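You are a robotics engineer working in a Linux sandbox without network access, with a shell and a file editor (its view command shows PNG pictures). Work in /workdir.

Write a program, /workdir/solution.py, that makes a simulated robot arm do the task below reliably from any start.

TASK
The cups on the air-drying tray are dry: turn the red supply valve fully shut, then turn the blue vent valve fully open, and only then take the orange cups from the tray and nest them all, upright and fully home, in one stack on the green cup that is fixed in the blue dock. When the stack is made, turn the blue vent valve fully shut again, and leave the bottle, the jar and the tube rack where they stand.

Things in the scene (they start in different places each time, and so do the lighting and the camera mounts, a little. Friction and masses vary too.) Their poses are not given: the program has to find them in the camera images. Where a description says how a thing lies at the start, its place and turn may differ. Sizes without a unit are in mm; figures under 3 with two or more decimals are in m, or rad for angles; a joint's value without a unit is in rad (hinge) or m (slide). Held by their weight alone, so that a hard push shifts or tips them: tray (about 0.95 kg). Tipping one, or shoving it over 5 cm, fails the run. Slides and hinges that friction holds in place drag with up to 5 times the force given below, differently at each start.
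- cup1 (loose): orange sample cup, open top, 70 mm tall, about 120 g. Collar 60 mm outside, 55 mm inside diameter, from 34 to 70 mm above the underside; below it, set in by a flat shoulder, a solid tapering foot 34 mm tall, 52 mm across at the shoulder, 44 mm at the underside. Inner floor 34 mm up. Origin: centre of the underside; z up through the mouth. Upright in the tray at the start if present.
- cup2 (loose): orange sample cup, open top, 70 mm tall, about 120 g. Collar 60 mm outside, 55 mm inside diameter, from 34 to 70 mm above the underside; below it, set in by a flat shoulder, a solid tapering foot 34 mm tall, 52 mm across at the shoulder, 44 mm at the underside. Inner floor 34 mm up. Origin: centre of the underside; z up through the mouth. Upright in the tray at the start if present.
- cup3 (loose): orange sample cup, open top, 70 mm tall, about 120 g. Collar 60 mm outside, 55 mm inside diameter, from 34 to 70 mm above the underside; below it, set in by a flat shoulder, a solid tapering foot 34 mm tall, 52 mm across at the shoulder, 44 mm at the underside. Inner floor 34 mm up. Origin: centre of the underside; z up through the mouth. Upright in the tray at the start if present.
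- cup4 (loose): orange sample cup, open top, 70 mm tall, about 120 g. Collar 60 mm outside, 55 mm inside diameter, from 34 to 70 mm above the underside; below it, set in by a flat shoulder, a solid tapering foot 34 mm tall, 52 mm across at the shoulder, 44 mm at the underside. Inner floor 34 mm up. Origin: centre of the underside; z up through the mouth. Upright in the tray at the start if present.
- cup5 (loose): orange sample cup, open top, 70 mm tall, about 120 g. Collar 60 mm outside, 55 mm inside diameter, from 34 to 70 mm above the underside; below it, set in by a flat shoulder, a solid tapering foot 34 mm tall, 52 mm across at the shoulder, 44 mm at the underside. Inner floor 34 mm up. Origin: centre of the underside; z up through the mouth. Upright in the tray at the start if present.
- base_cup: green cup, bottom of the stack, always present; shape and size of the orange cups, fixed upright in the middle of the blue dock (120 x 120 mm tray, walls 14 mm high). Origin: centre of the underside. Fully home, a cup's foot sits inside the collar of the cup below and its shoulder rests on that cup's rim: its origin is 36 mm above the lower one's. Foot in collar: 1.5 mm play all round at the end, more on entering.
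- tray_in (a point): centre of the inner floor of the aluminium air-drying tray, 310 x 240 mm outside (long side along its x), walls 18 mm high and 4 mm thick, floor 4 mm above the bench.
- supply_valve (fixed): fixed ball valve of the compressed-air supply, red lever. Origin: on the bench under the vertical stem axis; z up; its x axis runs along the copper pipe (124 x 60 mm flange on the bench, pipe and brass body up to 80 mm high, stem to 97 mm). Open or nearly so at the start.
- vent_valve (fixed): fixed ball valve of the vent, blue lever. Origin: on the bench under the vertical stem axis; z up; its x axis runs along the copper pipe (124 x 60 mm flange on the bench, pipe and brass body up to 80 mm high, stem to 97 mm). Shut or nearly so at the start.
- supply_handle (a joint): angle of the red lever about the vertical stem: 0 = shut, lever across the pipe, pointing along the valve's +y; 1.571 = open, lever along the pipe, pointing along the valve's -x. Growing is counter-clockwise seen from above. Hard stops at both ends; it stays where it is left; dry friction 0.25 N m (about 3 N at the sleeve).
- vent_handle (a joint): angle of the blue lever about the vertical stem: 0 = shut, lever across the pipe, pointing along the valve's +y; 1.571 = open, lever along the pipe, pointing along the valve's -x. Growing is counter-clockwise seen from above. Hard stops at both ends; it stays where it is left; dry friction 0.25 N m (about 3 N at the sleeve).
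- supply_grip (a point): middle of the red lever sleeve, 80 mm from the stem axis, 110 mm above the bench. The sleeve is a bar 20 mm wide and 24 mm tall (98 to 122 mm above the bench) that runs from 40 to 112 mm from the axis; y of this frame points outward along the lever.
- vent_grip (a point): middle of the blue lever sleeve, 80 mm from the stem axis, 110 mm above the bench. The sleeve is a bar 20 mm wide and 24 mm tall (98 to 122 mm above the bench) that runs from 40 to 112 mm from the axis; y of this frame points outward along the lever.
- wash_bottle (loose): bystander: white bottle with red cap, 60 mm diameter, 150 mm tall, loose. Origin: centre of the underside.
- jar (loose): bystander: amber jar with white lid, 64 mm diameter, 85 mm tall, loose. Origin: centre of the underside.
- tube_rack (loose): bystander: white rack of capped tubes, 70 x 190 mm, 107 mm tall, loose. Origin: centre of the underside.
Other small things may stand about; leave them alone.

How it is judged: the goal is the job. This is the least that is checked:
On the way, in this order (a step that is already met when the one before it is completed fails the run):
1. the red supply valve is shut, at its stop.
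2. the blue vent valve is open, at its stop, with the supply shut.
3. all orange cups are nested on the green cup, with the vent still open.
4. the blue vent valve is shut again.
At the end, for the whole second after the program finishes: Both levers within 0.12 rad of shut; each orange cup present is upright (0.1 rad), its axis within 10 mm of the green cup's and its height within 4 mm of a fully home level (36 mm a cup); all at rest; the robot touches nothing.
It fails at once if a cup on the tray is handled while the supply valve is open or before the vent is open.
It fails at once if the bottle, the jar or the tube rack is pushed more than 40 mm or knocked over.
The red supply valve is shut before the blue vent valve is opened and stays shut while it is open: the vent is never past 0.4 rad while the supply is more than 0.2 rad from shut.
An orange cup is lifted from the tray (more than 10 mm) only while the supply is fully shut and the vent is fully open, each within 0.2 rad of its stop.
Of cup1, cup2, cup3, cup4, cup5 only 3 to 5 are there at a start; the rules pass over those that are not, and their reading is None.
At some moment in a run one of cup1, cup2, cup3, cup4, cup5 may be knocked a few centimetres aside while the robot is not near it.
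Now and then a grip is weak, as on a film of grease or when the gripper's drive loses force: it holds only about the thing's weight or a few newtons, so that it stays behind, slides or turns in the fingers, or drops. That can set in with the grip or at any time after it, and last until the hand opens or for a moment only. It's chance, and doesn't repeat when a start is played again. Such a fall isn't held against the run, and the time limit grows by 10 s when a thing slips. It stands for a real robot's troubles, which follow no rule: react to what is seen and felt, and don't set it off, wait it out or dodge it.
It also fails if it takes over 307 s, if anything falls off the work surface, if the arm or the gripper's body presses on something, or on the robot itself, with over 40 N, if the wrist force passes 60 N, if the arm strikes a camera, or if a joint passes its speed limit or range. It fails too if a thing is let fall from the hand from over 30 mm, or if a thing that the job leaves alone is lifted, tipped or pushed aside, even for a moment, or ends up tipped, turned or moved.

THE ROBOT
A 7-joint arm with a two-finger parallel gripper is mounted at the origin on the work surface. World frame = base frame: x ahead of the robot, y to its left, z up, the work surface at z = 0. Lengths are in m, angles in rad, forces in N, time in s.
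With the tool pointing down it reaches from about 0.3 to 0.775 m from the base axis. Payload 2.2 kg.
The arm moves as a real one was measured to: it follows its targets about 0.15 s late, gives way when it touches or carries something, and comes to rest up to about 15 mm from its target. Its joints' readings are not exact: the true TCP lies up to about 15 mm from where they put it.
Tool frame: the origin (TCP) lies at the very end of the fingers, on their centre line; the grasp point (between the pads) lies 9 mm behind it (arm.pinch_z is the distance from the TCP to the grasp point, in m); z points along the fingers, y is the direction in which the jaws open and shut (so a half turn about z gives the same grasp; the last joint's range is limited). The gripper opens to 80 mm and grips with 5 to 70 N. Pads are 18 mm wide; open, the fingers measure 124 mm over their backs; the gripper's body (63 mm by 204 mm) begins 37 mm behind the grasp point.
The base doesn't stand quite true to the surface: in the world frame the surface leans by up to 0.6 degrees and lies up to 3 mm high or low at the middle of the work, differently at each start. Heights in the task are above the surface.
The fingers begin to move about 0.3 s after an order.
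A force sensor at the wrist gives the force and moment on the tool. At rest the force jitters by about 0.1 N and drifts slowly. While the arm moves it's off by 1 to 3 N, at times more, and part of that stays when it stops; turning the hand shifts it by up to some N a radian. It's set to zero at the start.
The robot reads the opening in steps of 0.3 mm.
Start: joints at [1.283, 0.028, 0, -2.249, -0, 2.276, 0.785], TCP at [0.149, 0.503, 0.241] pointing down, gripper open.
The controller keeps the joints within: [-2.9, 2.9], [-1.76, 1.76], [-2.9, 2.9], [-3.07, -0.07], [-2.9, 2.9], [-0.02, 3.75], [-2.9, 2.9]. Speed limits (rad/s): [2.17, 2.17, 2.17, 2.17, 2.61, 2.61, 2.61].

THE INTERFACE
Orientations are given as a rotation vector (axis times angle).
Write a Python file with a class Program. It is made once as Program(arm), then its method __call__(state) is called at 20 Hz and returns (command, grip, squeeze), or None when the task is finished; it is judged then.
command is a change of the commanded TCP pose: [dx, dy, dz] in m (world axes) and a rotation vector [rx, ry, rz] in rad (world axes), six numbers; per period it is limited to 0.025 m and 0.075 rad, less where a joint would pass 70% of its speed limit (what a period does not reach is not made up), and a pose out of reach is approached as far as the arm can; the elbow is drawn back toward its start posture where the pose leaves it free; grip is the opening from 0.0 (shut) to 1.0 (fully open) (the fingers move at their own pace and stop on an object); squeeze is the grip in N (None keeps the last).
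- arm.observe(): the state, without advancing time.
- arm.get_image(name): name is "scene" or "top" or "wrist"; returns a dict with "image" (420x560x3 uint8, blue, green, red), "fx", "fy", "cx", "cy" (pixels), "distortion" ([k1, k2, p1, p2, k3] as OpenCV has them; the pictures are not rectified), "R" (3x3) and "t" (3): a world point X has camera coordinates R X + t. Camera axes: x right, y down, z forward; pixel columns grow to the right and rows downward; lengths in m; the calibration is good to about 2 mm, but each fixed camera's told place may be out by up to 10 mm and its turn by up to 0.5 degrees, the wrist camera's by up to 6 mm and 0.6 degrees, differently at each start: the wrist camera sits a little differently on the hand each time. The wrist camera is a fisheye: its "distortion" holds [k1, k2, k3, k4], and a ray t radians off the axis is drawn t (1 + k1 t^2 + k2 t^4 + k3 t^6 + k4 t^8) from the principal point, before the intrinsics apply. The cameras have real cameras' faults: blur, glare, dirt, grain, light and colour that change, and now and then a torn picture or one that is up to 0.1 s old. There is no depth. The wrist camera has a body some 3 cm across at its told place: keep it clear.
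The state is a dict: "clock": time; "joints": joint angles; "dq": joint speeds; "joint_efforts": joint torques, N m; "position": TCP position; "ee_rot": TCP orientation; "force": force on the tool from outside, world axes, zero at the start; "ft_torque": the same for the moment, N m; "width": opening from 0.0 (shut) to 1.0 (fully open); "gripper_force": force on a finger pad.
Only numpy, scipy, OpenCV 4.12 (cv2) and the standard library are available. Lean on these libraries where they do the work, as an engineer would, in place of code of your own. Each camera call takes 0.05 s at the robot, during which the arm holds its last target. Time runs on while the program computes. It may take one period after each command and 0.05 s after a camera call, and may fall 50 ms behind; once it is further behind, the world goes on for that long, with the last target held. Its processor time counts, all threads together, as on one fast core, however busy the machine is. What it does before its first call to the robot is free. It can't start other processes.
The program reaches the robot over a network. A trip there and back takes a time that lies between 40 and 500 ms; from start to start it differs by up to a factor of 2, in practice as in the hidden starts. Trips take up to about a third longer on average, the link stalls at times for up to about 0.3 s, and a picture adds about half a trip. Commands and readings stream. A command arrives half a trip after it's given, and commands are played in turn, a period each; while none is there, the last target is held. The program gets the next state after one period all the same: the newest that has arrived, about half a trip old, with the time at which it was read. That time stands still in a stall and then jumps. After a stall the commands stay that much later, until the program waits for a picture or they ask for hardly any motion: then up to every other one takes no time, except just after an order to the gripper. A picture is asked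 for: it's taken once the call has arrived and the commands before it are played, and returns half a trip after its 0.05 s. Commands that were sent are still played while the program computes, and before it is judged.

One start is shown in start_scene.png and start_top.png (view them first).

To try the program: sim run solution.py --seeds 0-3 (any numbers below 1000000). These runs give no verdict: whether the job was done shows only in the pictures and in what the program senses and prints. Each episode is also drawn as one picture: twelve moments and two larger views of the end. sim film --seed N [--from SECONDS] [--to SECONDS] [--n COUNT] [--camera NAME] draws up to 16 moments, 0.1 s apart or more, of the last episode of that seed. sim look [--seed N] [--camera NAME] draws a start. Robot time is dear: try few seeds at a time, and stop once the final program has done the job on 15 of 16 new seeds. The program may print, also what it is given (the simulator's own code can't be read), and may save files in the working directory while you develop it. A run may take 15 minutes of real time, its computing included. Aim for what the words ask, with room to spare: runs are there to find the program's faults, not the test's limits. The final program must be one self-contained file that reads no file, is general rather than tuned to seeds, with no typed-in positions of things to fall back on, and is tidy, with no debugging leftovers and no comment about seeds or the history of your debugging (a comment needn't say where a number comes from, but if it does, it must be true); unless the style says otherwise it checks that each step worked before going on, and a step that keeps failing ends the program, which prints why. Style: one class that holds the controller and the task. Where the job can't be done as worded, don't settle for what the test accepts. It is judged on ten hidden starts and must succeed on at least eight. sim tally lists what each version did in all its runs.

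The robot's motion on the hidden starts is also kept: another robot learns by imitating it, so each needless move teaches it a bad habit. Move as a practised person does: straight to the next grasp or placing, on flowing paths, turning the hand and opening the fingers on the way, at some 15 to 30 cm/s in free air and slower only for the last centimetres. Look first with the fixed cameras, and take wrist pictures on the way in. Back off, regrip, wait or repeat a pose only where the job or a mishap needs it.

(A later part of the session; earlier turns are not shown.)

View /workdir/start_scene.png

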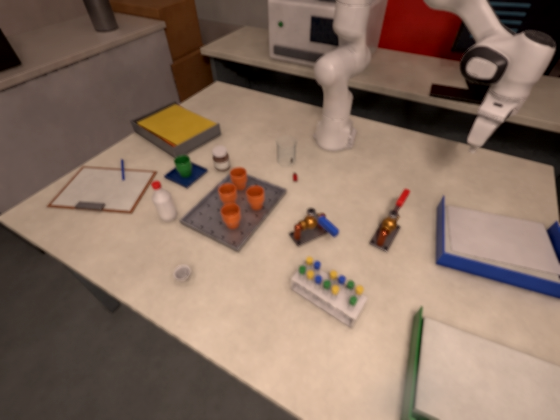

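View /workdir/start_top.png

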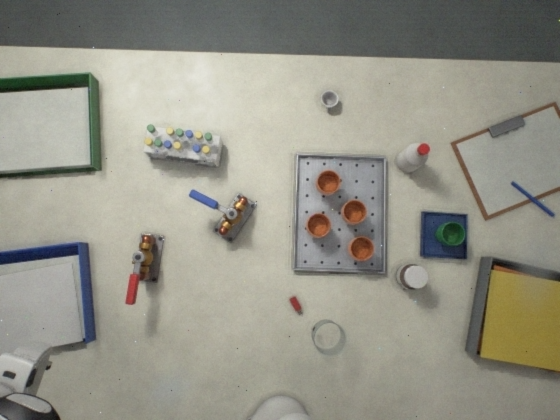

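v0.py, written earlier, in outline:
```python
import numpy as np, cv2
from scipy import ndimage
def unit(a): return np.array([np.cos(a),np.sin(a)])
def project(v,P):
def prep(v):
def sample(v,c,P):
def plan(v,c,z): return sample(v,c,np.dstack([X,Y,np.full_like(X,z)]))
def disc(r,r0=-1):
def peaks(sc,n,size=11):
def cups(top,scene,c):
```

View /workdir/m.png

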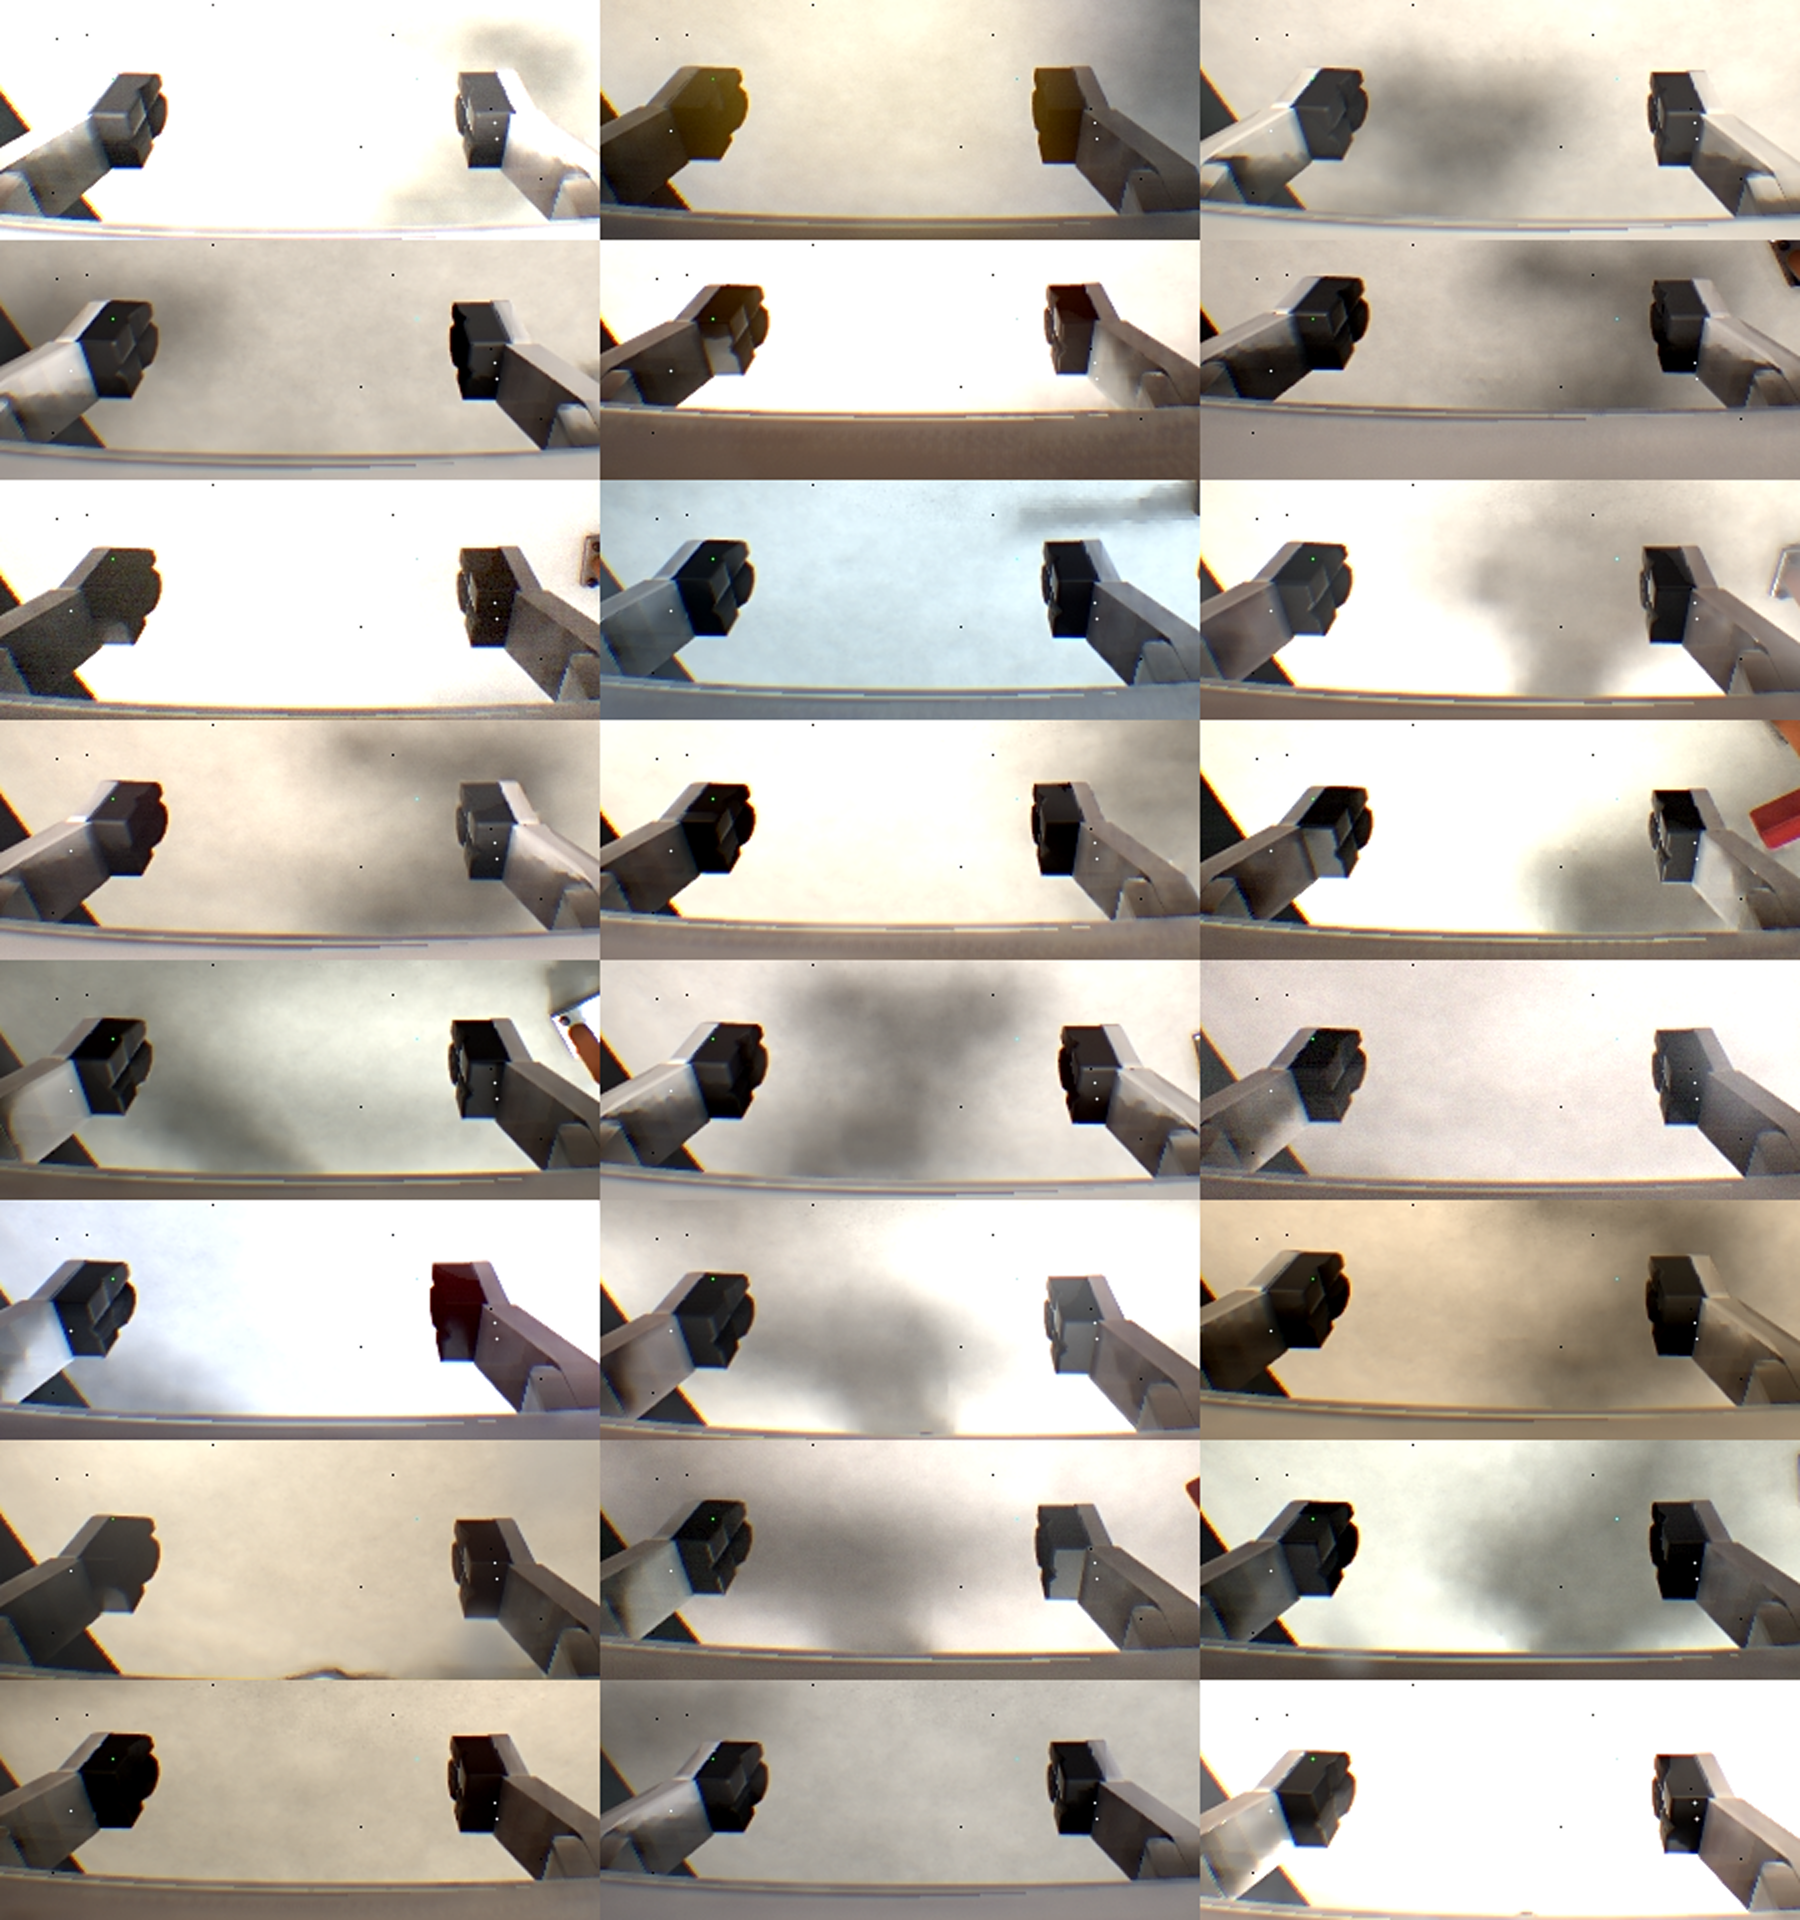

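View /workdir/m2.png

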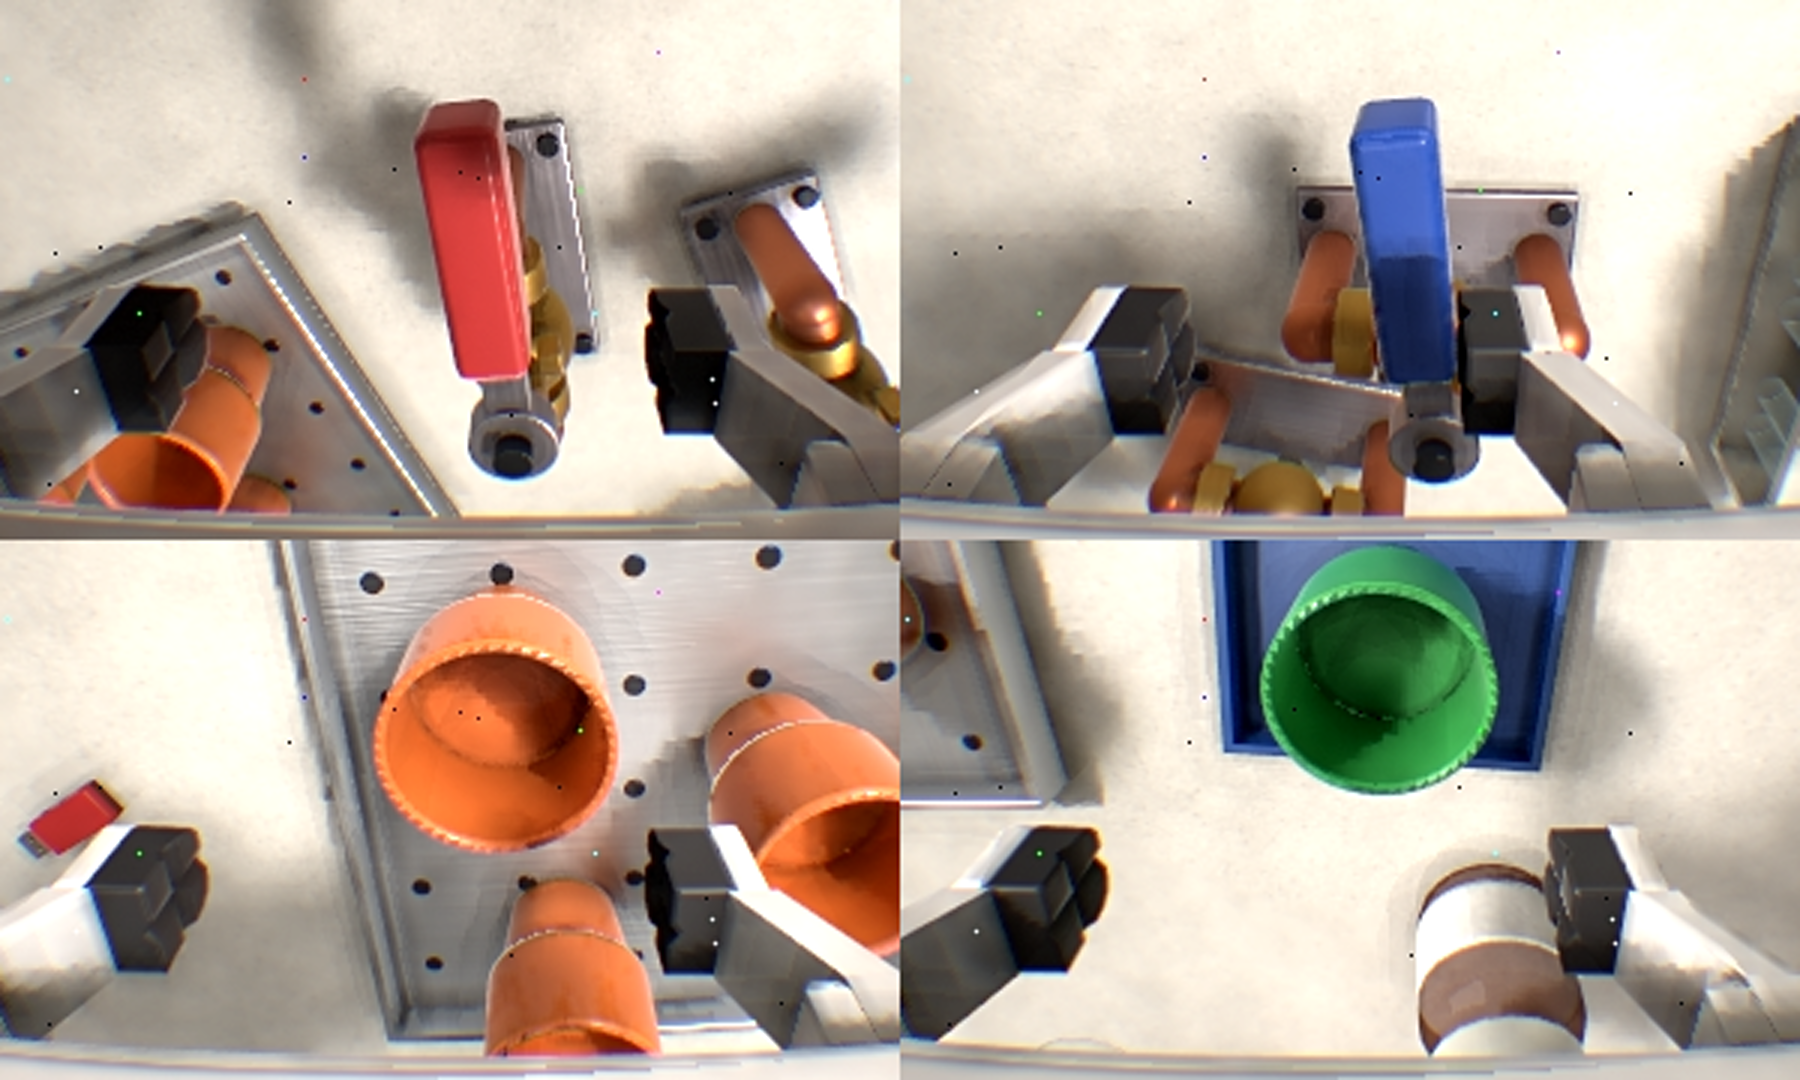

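```bash
cd /workdir; cat > a3.py <<'E'
import pickle,cv2,numpy as np
from v0 import *
from scipy.spatial.transform import Rotation as Rot
D=[pickle.load(open('d0/s%d.pk'%i,'rb')) for i in range(24)]
G=[np.log(cv2.medianBlur(d['wrist']['image'],3).astype(np.float32).mean(2)+40) for d in D]
out=[]
d=D[7]; v=d['wrist']; R=Rot.from_rotvec(d['st']['ee_rot'])
for (x0,y0,x1,y1),sg in (((145,268,185,325),-1),((313,268,350,325),1)):
    T=G[7][y0:y1,x0:x1]; sh=[]
    for g in G:
        r=cv2.matchTemplate(g[y0-25:y1+25,x0-25:x1+25],T,cv2.TM_CCOEFF_NORMED); _,m,_,l=cv2.minMaxLoc(r); sh.append(np.array(l)-25)
    sh=np.array(sh,float); print(sh.T, sh.mean(0), sh.std(0)); mu=sh.mean(0)
    A=np.mean([cv2.warpAffine(g,np.float32([[1,0,mu[0]-s[0]],[0,1,mu[1]-s[1]]]),(560,420)) for g,s in zip(G,sh)],0)
    X0,Y0=x0-20,y0-10;K=11
    o=cv2.resize(cv2.normalize(A[Y0:Y0+80,X0:X0+80],None,0,255,cv2.NORM_MINMAX).astype(np.uint8),None,fx=K,fy=K,interpolation=cv2.INTER_CUBIC); o=cv2.cvtColor(o,cv2.COLOR_GRAY2BGR)
    for x in (.009,-.009):
      for z in (0,-.018):
        for y in (.04,.048):
            u=project(v,R.apply([x,sg*y,z])+d['st']['position']); q=((u-[X0,Y0]+.5)*K).astype(int)
            cv2.circle(o,tuple(q.tolist()),3,(0,0,255),-1); cv2.putText(o,'%d,%d,%d'%(x*1e3,y*1e3,z*1e3),tuple(q.tolist()),0,.5,(0,255,0))
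    out.append(o)
cv2.imwrite('m.png',np.hstack(out))
E
python3 a3.py
```

View /workdir/m.png

```text
[[  7.  -3.   8.   2.   8.   8.   4.   0.  -1.   8.   1.  10.  -1.   7.
    7.  -9.   0.  -2.   3.  -1.   3.   3.   8.   1.]
 [  7.   3.   3.   1.  -9. -12.   4.   0.   1.   0.   0.   2.  -1.   2.
    3.   0.   6.  -4.   8.  -1.   0.  -4.   0.   5.]] [2.95833333 0.58333333] [4.57783761 4.46203118]
[[  7.  -5.   3.   4.   1.   3.   9.   0.  -1.   7.  -6.   3.   4.   9.
    5.  -6.   1.   2.   6.  -4.   4.   3.   3.   6.]
 [  6.   3.   5.   1. -11. -12.   4.   0.   3.   1.   0.   3.  -1.   3.
    4.   1.   8.  -1.   9.   1.   1.  -3.   0.   7.]] [2.41666667 1.33333333] [4.23198798 4.83620604]
```

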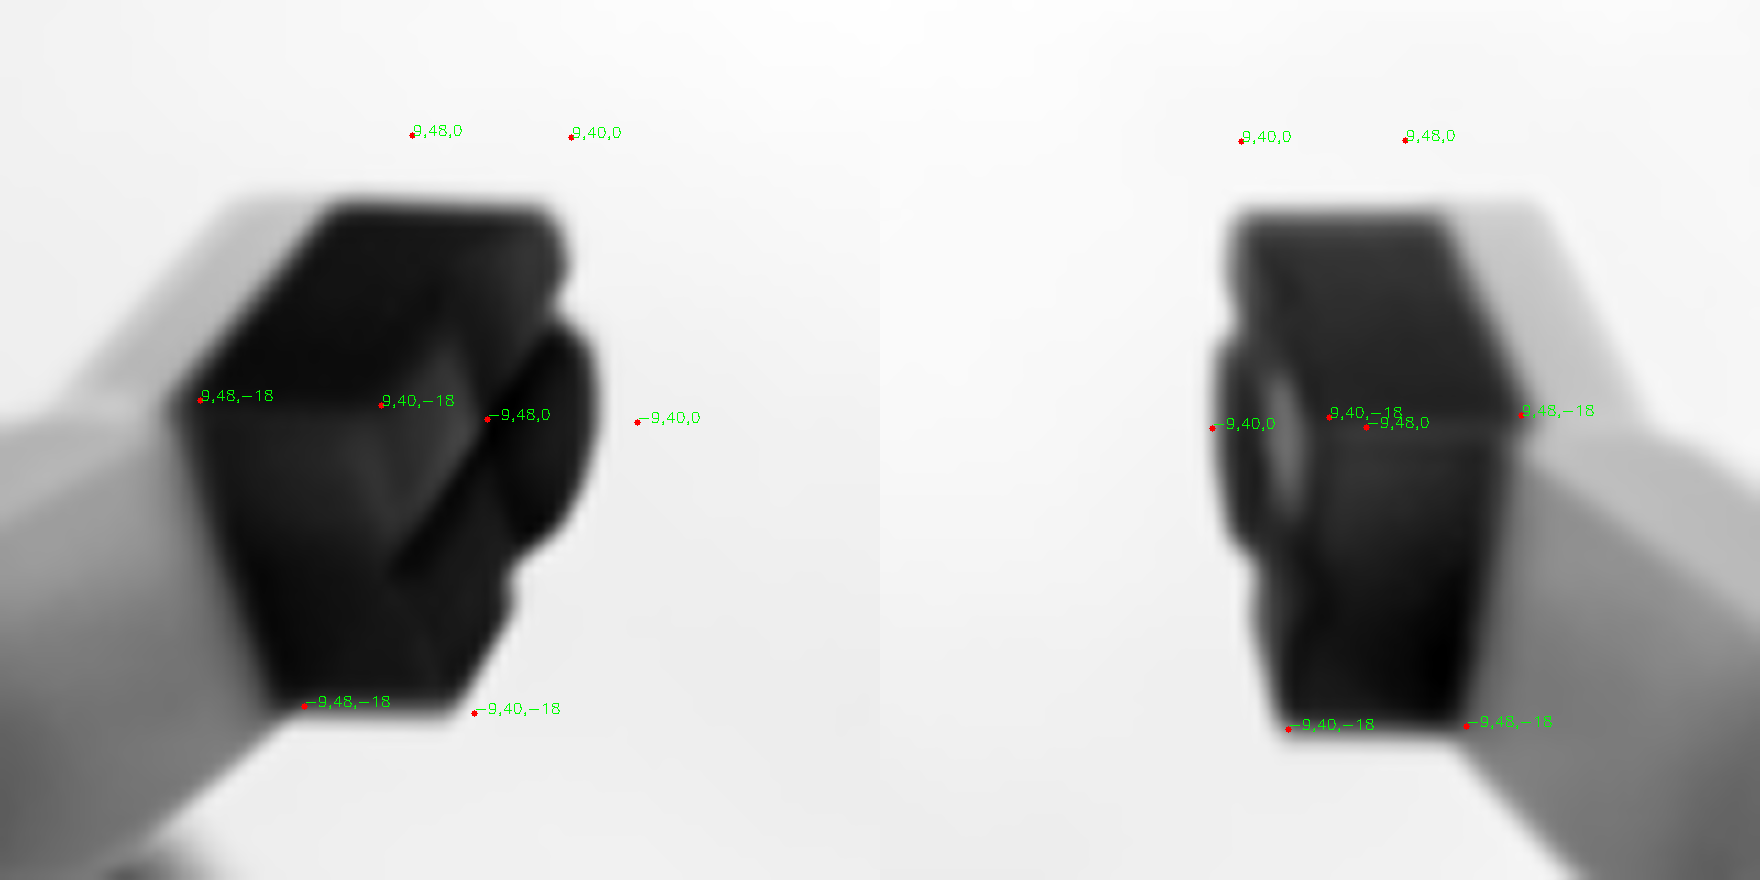

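```bash
cd /workdir; cat > part1.py <<'E'
"""Shut the supply, open the vent, nest the orange cups on the green one, shut the vent.

The fixed cameras give the layout.  The wrist camera, calibrated on the fingertips, refines
each grasp and placing by fitting the thing's known shape to its outline.  Wrist force finds
the valves' stops and the seat of each cup.
"""
from collections import deque

import cv2
import numpy as np
from scipy import ndimage
from scipy.optimize import least_squares
from scipy.spatial.transform import Rotation

DT = 0.05
UP = np.array([0.0, 0.0, 1.0])

CUP_H, CUP_R, SHOULDER_H, NEST = 0.070, 0.030, 0.034, 0.036
FLOOR = 0.004                    # floor of the tray and of the dock above the bench
LEVER_Z, GRIP_R, SLEEVE_R = 0.110, 0.080, 0.076
PIPE_Z = 0.060
QUARTER = np.pi / 2
JAW = 0.080
CELL = 0.004                     # grid of the plan views


# ---------------------------------------------------------------- geometry

def unit(angle):
    return np.array([np.cos(angle), np.sin(angle), 0.0])


def wrap(angle):
    return (angle + np.pi) % (2 * np.pi) - np.pi


def bearing(p):
    return np.arctan2(p[1], p[0])


def flat(p):
    return np.hypot(p[0], p[1])


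def at_height(p, z):
    return np.array([p[0], p[1], z])


def segment_distance(p, a, b):
    """Distance in plan from p to the segment a-b."""
    d, e = b[:2] - a[:2], p[:2] - a[:2]
    return flat(e - d * np.clip(e @ d / (d @ d + 1e-12), 0, 1))


def box(xs, ys, zs):
    return np.array([(x, y, z) for x in xs for y in ys for z in zs])


def frustum(r0, z0, r1, z1):
    ring = np.array([unit(a) for a in np.linspace(0, 2 * np.pi, 40, endpoint=False)])
    return np.vstack([r0 * ring + z0 * UP, r1 * ring + z1 * UP])


# A shape is a list of convex parts, each given by its corners.
FOOT = frustum(0.022, 0.0, 0.026, SHOULDER_H)
CUP = [frustum(CUP_R, SHOULDER_H, CUP_R, CUP_H), FOOT]
SLEEVE = np.vstack([box((0.040, 0.112), (-0.008, 0.008), (-0.010, 0.010)),
                    box((0.042, 0.110), (-0.010, 0.010), (-0.010, 0.010)),
                    box((0.042, 0.110), (-0.008, 0.008), (-0.012, 0.012))])


def cup_shape(q):
    """A cup with the centre of its rim at q[:3], leaning by the rotation vector q[3:5]."""
    lean = Rotation.from_rotvec([q[3], q[4], 0.0]).as_matrix() if len(q) > 3 else np.eye(3)
    return [(part - CUP_H * UP) @ lean.T + q[:3] for part in CUP]


def stack_shape(count):
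    """The green cup with `count` cups nested on it, placed by the centre of the top rim."""
    below = count * NEST + CUP_H
    parts = [frustum(CUP_R, SHOULDER_H - below, CUP_R, 0.0), FOOT - below * UP]
    return lambda q: [part + q for part in parts]


def lever_shape(q):
    """The sleeve of a lever with its stem at q[:3], pointing along the angle q[3]."""
    return [SLEEVE @ np.array([unit(q[3]), unit(q[3] + QUARTER), UP]) + q[:3]]


# ---------------------------------------------------------------- pictures

def project(view, points):
    cam = np.asarray(points, float) @ view["R"].T + view["t"]
    x, y, z = cam[..., 0], cam[..., 1], cam[..., 2]
    r = np.hypot(x, y) + 1e-12
    k = view["distortion"]
    if len(k) == 4:
        t = np.arctan2(r, z)
        scale = t * np.polyval([k[3], k[2], k[1], k[0], 1], t * t) / r
    else:
        scale = np.polyval([k[4], k[1], k[0], 1], (r / z) ** 2) / z
    return np.stack([view["fx"] * scale * x + view["cx"], view["fy"] * scale * y + view["cy"]], -1)


def colour(view, name):
    """How strongly each pixel has the named colour, whatever the light's strength and tint."""
    if "chroma" not in view:
        image = cv2.medianBlur(view["image"], 3).astype(np.float32)
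        white = np.median(image[40:330:6, 60:500:6].reshape(-1, 3), axis=0) + 1
        b, g, r = (c / w + 0.03 for c, w in zip(cv2.split(image), white))
        total = b + g + r
        view["chroma"] = b / total, g / total, r / total
    if name not in view:
        b, g, r = view["chroma"]
        view[name] = np.maximum(0, {
            "red": lambda: r - g - np.abs(g - b),
            "blue": lambda: b - np.maximum(r, g),
            "green": lambda: g - np.maximum(r, b),
            "orange": lambda: r - np.maximum(g, b),
            "brass": lambda: np.minimum(r, g) - b,
            "copper": lambda: np.minimum(r - b, 3 * (g - b)),
            "cups": lambda: np.maximum(r - np.maximum(g, b), g - np.maximum(r, b)),
        }[name]())
    return view[name]


def pixels(image, uv):
    grid = uv.astype(np.float32).reshape(-1, uv.shape[-2], 2)
    return cv2.remap(image, grid, None, cv2.INTER_LINEAR).reshape(uv.shape[:-1])


def sample(view, name, points):
    return pixels(colour(view, name), project(view, points))


def plan_grid(centre, half_x, half_y):
    x, y = np.meshgrid(np.arange(-half_x, half_x, CELL), np.arange(-half_y, half_y, CELL), indexing="ij")
    return np.dstack([x, y, 0 * x]) + centre


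def peaks(score, count, spacing):
    top = (score == ndimage.maximum_filter(score, int(spacing / CELL) | 1)) & (score > 0)
    return sorted(zip(*np.nonzero(top)), key=lambda ij: -score[ij])[:count]


KERNEL_X, KERNEL_Y = np.mgrid[-15:16, -15:16] * CELL
KERNEL_R = np.hypot(KERNEL_X, KERNEL_Y)


def contrast(plan, inside, outside):
    """Mean of a plan view inside a footprint less the mean around it, for every place."""
    return cv2.filter2D(plan, -1, (inside / inside.sum() - outside / outside.sum()).astype(np.float32))


def disc_score(plan, radius):
    return contrast(plan, KERNEL_R < radius, np.abs(KERNEL_R - radius - 0.011) < 0.006)


def filled(plan, radius):
    """The weakest value within a disc, for every place."""
    return cv2.erode(plan, (KERNEL_R < radius).astype(np.uint8))


def bar_scores(plan, angles):
    scores = []
    for a in angles:
        along = np.abs(KERNEL_X * np.cos(a) + KERNEL_Y * np.sin(a))
        across = np.abs(KERNEL_Y * np.cos(a) - KERNEL_X * np.sin(a))
        inside = np.clip((0.036 - along) / CELL + 0.5, 0, 1) * np.clip((0.010 - across) / CELL + 0.5, 0, 1)
        outside = (along < 0.055) & (across < 0.028) & ((along > 0.042) | (across > 0.017))
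        scores.append(contrast(plan, inside, outside))
    return np.array(scores)


def silhouette(view, parts, grow=0):
    mask = np.zeros(view["image"].shape[:2], np.uint8)
    for part in parts:
        hull = cv2.convexHull(np.clip(project(view, part), -2000, 2000).round().astype(np.int32))
        cv2.fillConvexPoly(mask, hull, 1)
        if grow:
            cv2.polylines(mask, [hull], True, 1, 2 * grow)
    return mask


def outline(view, parts, hidden):
    """Visible points on a shape's outline: weights on its corners, and outward normals."""
    corners = project(view, np.vstack(parts))
    weights, normals, first = [], [], 0
    for part in parts:
        hull = first + cv2.convexHull(corners[first:first + len(part)].astype(np.float32), returnPoints=False).ravel()
        hull = np.append(hull, hull[0])
        edges = np.diff(corners[hull], axis=0)
        lengths = np.linalg.norm(edges, axis=1) + 1e-9
        run = np.append(0, np.cumsum(lengths))
        s = np.linspace(0, run[-1], 90, endpoint=False)
        k = np.searchsorted(run, s, side="right") - 1
        share = (s - run[k]) / lengths[k]
        w = np.zeros((len(s), len(corners)))
        w[np.arange(len(s)), hull[k]] = 1 - share
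        w[np.arange(len(s)), hull[k + 1]] = share
        weights.append(w)
        normals.append(edges[k, ::-1] * [1, -1] / lengths[k, None])
        first += len(part)
    weights, normals = np.vstack(weights), np.vstack(normals)
    uv = weights @ corners
    clear = (1 - hidden).astype(np.float32)
    outer = (1 - silhouette(view, parts)).astype(np.float32)
    seen = (pixels(clear, uv) > 0.99) & (pixels(outer, uv + 2.5 * normals) > 0.5)
    return weights[seen], normals[seen]


def fit_shape(view, name, shape, guess, spread, hidden, reach=(12, 6, 3)):
    """Fit a shape to the edges of a colour.  Returns its pose and the share of its visible
    outline that lies on an edge; `spread` says how far each number may be from the guess."""
    feature = colour(view, name)
    guess = np.array(guess, float)
    q, share = guess, 0.0
    for span in reach:
        parts = shape(q)
        weights, normals = outline(view, parts, hidden)
        if len(weights) < 12:
            return q, 0.0
        steps = np.arange(-span - 1.5, span + 1.6, 0.5)
        uv = weights @ project(view, np.vstack(parts))
        profile = pixels(feature, uv[:, None] + steps[:, None] * normals[:, None])
        inner, outer = profile[:, :-6], profile[:, 6:]
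        drop = (inner - outer) * (1 - outer / (inner + 1e-3)).clip(0, 1)
        best = (drop * np.exp(-0.3 * (steps[3:-3] / span) ** 2)).argmax(axis=1)
        strength = drop[np.arange(len(best)), best]
        found = strength > max(0.012, 0.2 * np.percentile(strength, 80))
        if found.sum() < 10:
            return q, 0.0
        edge = (uv + steps[3:-3][best, None] * normals)[found]
        w, n = weights[found], normals[found]

        def misfit(x):
            error = ((w @ project(view, np.vstack(shape(x))) - edge) * n).sum(axis=1)
            return np.append(error, (x - guess) / spread)

        fit = least_squares(misfit, q, x_scale=spread, loss="cauchy", f_scale=span / 3, max_nfev=8, ftol=1e-3)
        q, share = fit.x, np.sum(np.abs(fit.fun[:len(edge)]) < 1.5) / len(weights)
    return q, share


def mount_error(view, position, rotation):
    """Where the wrist camera sits against its told place (tool frame), from the outlines of
    the dark pads of the fully open hand; None if they are not made out."""
    grey = cv2.cvtColor(cv2.medianBlur(view["image"], 3), cv2.COLOR_BGR2GRAY).astype(np.float32)
    grey = cv2.GaussianBlur(np.log(grey + 40), (0, 0), 0.8)
    slope_u, slope_v = cv2.Sobel(grey, -1, 1, 0) / 8, cv2.Sobel(grey, -1, 0, 1) / 8
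    shifts = np.mgrid[-22:22:0.5, -22:22:0.5].reshape(2, -1).T
    centres, seen = [], []
    for side in (-1, 1):
        ys = side * np.linspace(0.0415, 0.047, 5)
        front = project(view, rotation.apply(box([0.009], ys, [-0.0045])) + position)
        back = project(view, rotation.apply(box([-0.009], ys, [-0.0182])) + position)
        face = project(view, rotation.apply(box([-0.006], [side * 0.040], [-0.002])) + position)
        face = face + np.outer(np.linspace(-4, 4, 5), [0, 1])
        score = 1.0
        for slope, uv in ((-slope_v, front), (slope_v, back), (-side * slope_u, face)):
            score = score * np.maximum(pixels(slope, shifts[:, None] + uv).mean(axis=1), 0)
        centres.append(rotation.apply([0.0, side * 0.042, -0.008]) + position)
        seen.append(project(view, centres[-1]) + shifts[score.argmax()])
    fit = least_squares(lambda e: (project(view, np.array(centres) - rotation.apply(e)) - seen).ravel(),
                        np.zeros(3), x_scale=1e-3)
    return fit.x if np.abs(fit.fun).max() < 2.5 and np.linalg.norm(fit.x) < 0.011 else None


def finger_parts(position, rotation, gap):
    parts = []
    for side in (-1, 1):
        pad = box((-0.010, 0.010), side * (gap / 2 + np.array([0.0, 0.014])), (-0.019, -0.001))
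        bone = np.vstack([box((-0.010, 0.010), side * (gap / 2 + np.array([0.007, 0.015])), [-0.018]),
                          box((-0.012, 0.012), side * (gap / 2 + np.array([0.007, 0.027])), [-0.046])])
        parts += [rotation.apply(pad) + position, rotation.apply(bone) + position]
    return parts + [rotation.apply(box((-0.03, 0.019), (-0.07, 0.07), [-0.046])) + position]


def find_cups(top, scene, grid):
    """Rim centres of the upright orange cups that both fixed cameras show."""
    above = sample(top, "orange", grid + (FLOOR + 0.060) * UP)
    side = cv2.dilate(filled(sample(scene, "orange", grid + (FLOOR + 0.050) * UP), 0.014),
                      (KERNEL_R < 0.022).astype(np.uint8))
    score = disc_score(above, 0.028)
    solid = cv2.dilate(filled(above, 0.019), np.ones((3, 3), np.uint8))
    yellow = sample(top, "brass", grid + (FLOOR + 0.060) * UP)
    cups = []
    for ij in peaks(score, 14, 0.06):
        cups.append((grid[ij] + (FLOOR + CUP_H) * UP, score[ij], solid[ij], side[ij], cv2.blur(yellow,(7,7))[ij]/cv2.blur(above,(7,7))[ij]))
    return cups
E
cat > t1.py <<'E'
from part1 import *
import pickle,time
np.set_printoptions(precision=1,suppress=True,linewidth=200)
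E=[]
G=plan_grid([.5,0,0],.34,.62)
for s in range(24):
    d=pickle.load(open('d0/s%d.pk'%s,'rb')); t=time.time()
    e=mount_error(d['wrist'],d['st']['position'],Rotation.from_rotvec(d['st']['ee_rot'])); E.append(e); 
    print(s,e*1e3 if e is not None else None, [np.round(np.array(c[1:])*100).astype(int).tolist() for c in find_cups(d['top'],d['scene'],G) if c[2]>.3*c[1]])
print(np.mean(E,0)*1e3,np.std(E,0)*1e3)
log,im=pickle.load(open('exp1.pk','rb'))
out=[]
for k,name,shape,g,sp in [(0,'red',lever_shape,[.47,.19,.11,2.8],[.02,.02,.02,.3]),(1,'red',lever_shape,[.47,.19,.11,2.8],[.02,.02,.02,.3]),(2,'blue',lever_shape,[.542,.3,.11,1.57],[.02,.02,.02,.3]),(3,'blue',lever_shape,[.542,.3,.11,1.57],[.02,.02,.02,.3]),(5,'orange',cup_shape,[.482,.032,.074],[.02]*3),(6,'orange',cup_shape,[.482,.032,.074],[.02]*3),(9,'orange',cup_shape,[.482,.032,.074],[.02]*3),(10,'orange',cup_shape,[.674,-.048,.074],[.02]*3),(11,'green',cup_shape,[.502,-.292,.074],[.02]*3),(12,'green',cup_shape,[.502,-.292,.074],[.02]*3)]:
    v,st,_=im[k]; R=Rotation.from_rotvec(st['ee_rot']); v=dict(v); v['t']=v['t']-v['R']@R.apply(E[3])
    t=time.time()
    hid=silhouette(v,finger_parts(st['position'],R,st['width']*.08),3)
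    q,sh=fit_shape(v,name,shape,g,np.array(sp),hid,(25,12,6,3)); print(k,q*1e3,sh,time.time()-t)
    o=v['image'].copy(); o[hid>0]//=2; o=cv2.resize(o,None,fx=2,fy=2)
    w,n=outline(v,shape(q),hid)
    for u in w@project(v,np.vstack(shape(q))): cv2.circle(o,(int(u[0]*2+1),int(u[1]*2+1)),1,(255,255,0),-1)
    out.append(o[340:780,200:800])
cv2.imwrite('m.png',np.vstack([np.hstack(out[i:i+3]) for i in (0,3,7)]))
E
python3 t1.py
```

View /workdir/m.png

```text
0 [ 2.1 -1.9  1.6] [[21, 20, 21, 43], [20, 20, 25, 45], [19, 18, 24, 41], [7, 2, 0, 0], [5, 3, 6, 167], [2, 2, 1, 350], [2, 1, 7, 65], [2, 1, 10, 95]]
1 [1.6 4.  0.2] [[26, 26, 61, 36], [26, 27, 58, 35], [25, 26, 65, 37], [25, 27, 51, 38], [8, 3, 1, 86], [7, 3, 17, 62], [6, 4, 11, 70], [6, 2, 2, 158], [3, 2, 2, 331]]
2 [ 3.2 -0.5 -0.9] [[28, 27, 37, 50], [28, 26, 31, 47], [28, 26, 40, 43], [28, 25, 42, 42], [8, 6, 8, 139], [5, 2, 14, 94], [4, 5, 5, 330]]
3 [-1.4 -0.   1.6] [[23, 22, 36, 40], [23, 21, 34, 39], [23, 22, 37, 38], [22, 21, 37, 43], [7, 5, 5, 65], [6, 6, 8, 102], [6, 4, 15, 72], [5, 5, 17, 77], [4, 5, 7, 266]]
4 [-2.2  0.2 -4.8] [[24, 22, 45, 37], [23, 24, 46, 38], [22, 20, 36, 40], [21, 20, 29, 46], [21, 20, 24, 47], [9, 4, 8, 57], [7, 3, 10, 98], [5, 5, 3, 58], [4, 1, 10, 85], [3, 4, 2, 25]]
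5 [-4.9 -0.9 -3.6] [[24, 22, 61, 32], [23, 23, 59, 30], [23, 22, 21, 30], [6, 5, 5, 157], [5, 1, 11, 92], [4, 2, 17, 92], [4, 3, 9, 97], [3, 5, 5, 306], [2, 1, 0, 35], [2, 1, 0, 30], [1, 1, 0, 40]]
6 [-0.5 -1.6  3. ] [[25, 25, 45, 46], [25, 24, 52, 49], [24, 23, 37, 47], [23, 23, 37, 47], [23, 21, 43, 49], [8, 4, 5, 87], [7, 4, 8, 128], [6, 2, 8, 95], [6, 2, 2, 91], [4, 4, 4, 296]]
7 [-0.9  1.7  0.4] [[23, 21, 48, 44], [23, 18, 50, 49], [21, 20, 50, 45], [7, 4, 10, 116], [7, 2, 8, 108], [6, 4, 20, 96], [3, 4, 6, 440]]
8 [0.  2.3 0.9] [[63, 48, 26, 15], [62, 39, 15, 12], [60, 45, 13, 20], [57, 38, 12, 24], [18, 8, 4, 53]]
9 [-0.4 -1.9  0.5] [[19, 19, 30, 39], [19, 18, 29, 38], [19, 19, 38, 40], [19, 18, 39, 41], [9, 4, 0, 1], [5, 2, 4, 83], [5, 5, 10, 168], [3, 5, 7, 213]]
10 [ 1.8  3.6 -2.1] [[23, 22, 56, 36], [22, 21, 62, 37], [22, 22, 62, 37], [22, 22, 59, 37], [10, 3, 0, 0], [6, 4, 10, 96], [6, 3, 6, 108], [3, 1, 1, 249], [2, 1, 0, 41]]
11 [ 3.4 -1.  -2. ] [[14, 14, 53, 26], [14, 14, 51, 26], [14, 14, 67, 27], [3, 2, 9, 82], [3, 2, 15, 69]]
12 [-3.1  0.6  2.6] [[23, 21, 23, 41], [23, 16, 32, 47], [22, 22, 28, 40], [22, 21, 31, 38], [22, 22, 35, 42], [3, 2, 2, 338]]
13 [-0.5 -2.4  1.5] [[21, 21, 26, 39], [21, 20, 27, 40], [21, 20, 27, 40], [19, 19, 25, 45], [10, 3, 0, 1], [5, 4, 7, 174], [3, 4, 4, 324]]
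14 [ 1.6 -1.   0.6] [[18, 17, 47, 26], [18, 16, 52, 31], [17, 15, 45, 34], [16, 14, 52, 21], [12, 10, 50, 26], [7, 6, 8, 105], [6, 2, 7, 95], [5, 3, 14, 79], [4, 5, 6, 290]]
15 [-1.9  5.3  2.4] [[19, 18, 71, 33], [17, 17, 62, 34], [14, 13, 72, 31], [8, 2, 5, 58], [7, 2, 11, 93], [6, 2, 0, 3], [5, 2, 22, 83], [4, 2, 15, 98], [4, 2, 3, 115], [3, 2, 3, 211]]
16 [2.  1.4 2.4] [[24, 22, 28, 38], [24, 21, 15, 33], [23, 22, 33, 33], [23, 22, 30, 32], [7, 4, 3, 98], [6, 4, 13, 91]]
17 [-4.   1.3  2. ] [[26, 25, 59, 37], [25, 24, 55, 36], [25, 23, 54, 37], [24, 21, 56, 37], [24, 22, 50, 35], [11, 4, 0, 1], [6, 5, 5, 120], [6, 2, 1, 103], [5, 2, 11, 98], [5, 2, 11, 98], [3, 4, 3, 379]]
18 [ 2.5 -0.5  3.3] [[21, 21, 62, 42], [20, 20, 35, 41], [20, 20, 56, 42], [20, 20, 21, 42], [6, 3, 4, 96], [5, 2, 5, 114]]
19 [ 0.8  3.2 -0.6] [[26, 22, 31, 37], [25, 24, 33, 37], [23, 22, 30, 37], [23, 21, 30, 37], [6, 5, 14, 100], [3, 5, 5, 215], [2, 4, 9, 122], [2, 2, 1, 32]]
20 [-1.4 -0.   1.6] [[23, 22, 15, 39], [22, 21, 4, 41], [21, 21, 6, 42], [6, 5, 14, 125], [3, 4, 4, 259]]
21 [-2.5  0.3  0.4] [[23, 21, 29, 43], [23, 19, 30, 42], [23, 19, 27, 43], [21, 17, 28, 44], [8, 6, 11, 93], [6, 3, 8, 85], [6, 3, 8, 66], [3, 5, 6, 226]]
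22 [ 1.2 -0.5 -1.8] [[25, 20, 34, 48], [22, 19, 36, 46], [20, 18, 36, 41], [9, 5, 11, 69], [6, 2, 14, 96], [4, 5, 6, 317]]
23 [ 0.3 -0.2  3.8] [[16, 15, 58, 43], [14, 5, 5, 1], [13, 12, 63, 44], [9, 4, 8, 67], [7, 5, 61, 36], [6, 3, 22, 74], [6, 3, 0, 24], [5, 3, 17, 63], [4, 4, 6, 256]]
[-0.1  0.5  0.5] [2.2 2.  2.1]
0 [ 486.1  192.1  104.  2861. ] 0.9 0.05583834648132324
1 [ 483.6  193.5  106.3 2854.1] 0.7444444444444445 0.03246903419494629
2 [ 549.1  295.   111.1 1630.7] 1.0 0.02618718147277832
3 [ 550.5  296.   113.5 1643.9] 1.0 0.025581836700439453
5 [480.5  13.4  46.1] 0.6814159292035398 0.028026103973388672
6 [481.6   7.8  48.1] 0.44339622641509435 0.030261993408203125
9 [479.3   7.   47.6] 0.4351851851851852 0.030257701873779297
10 [649.5 -60.7  52.6] 0.4485981308411215 0.027178049087524414
11 [ 493.6 -289.3   66.9] 0.8679245283018868 0.031493425369262695
12 [ 473.7 -284.9   42.1] 0.4727272727272727 0.026428699493408203
```

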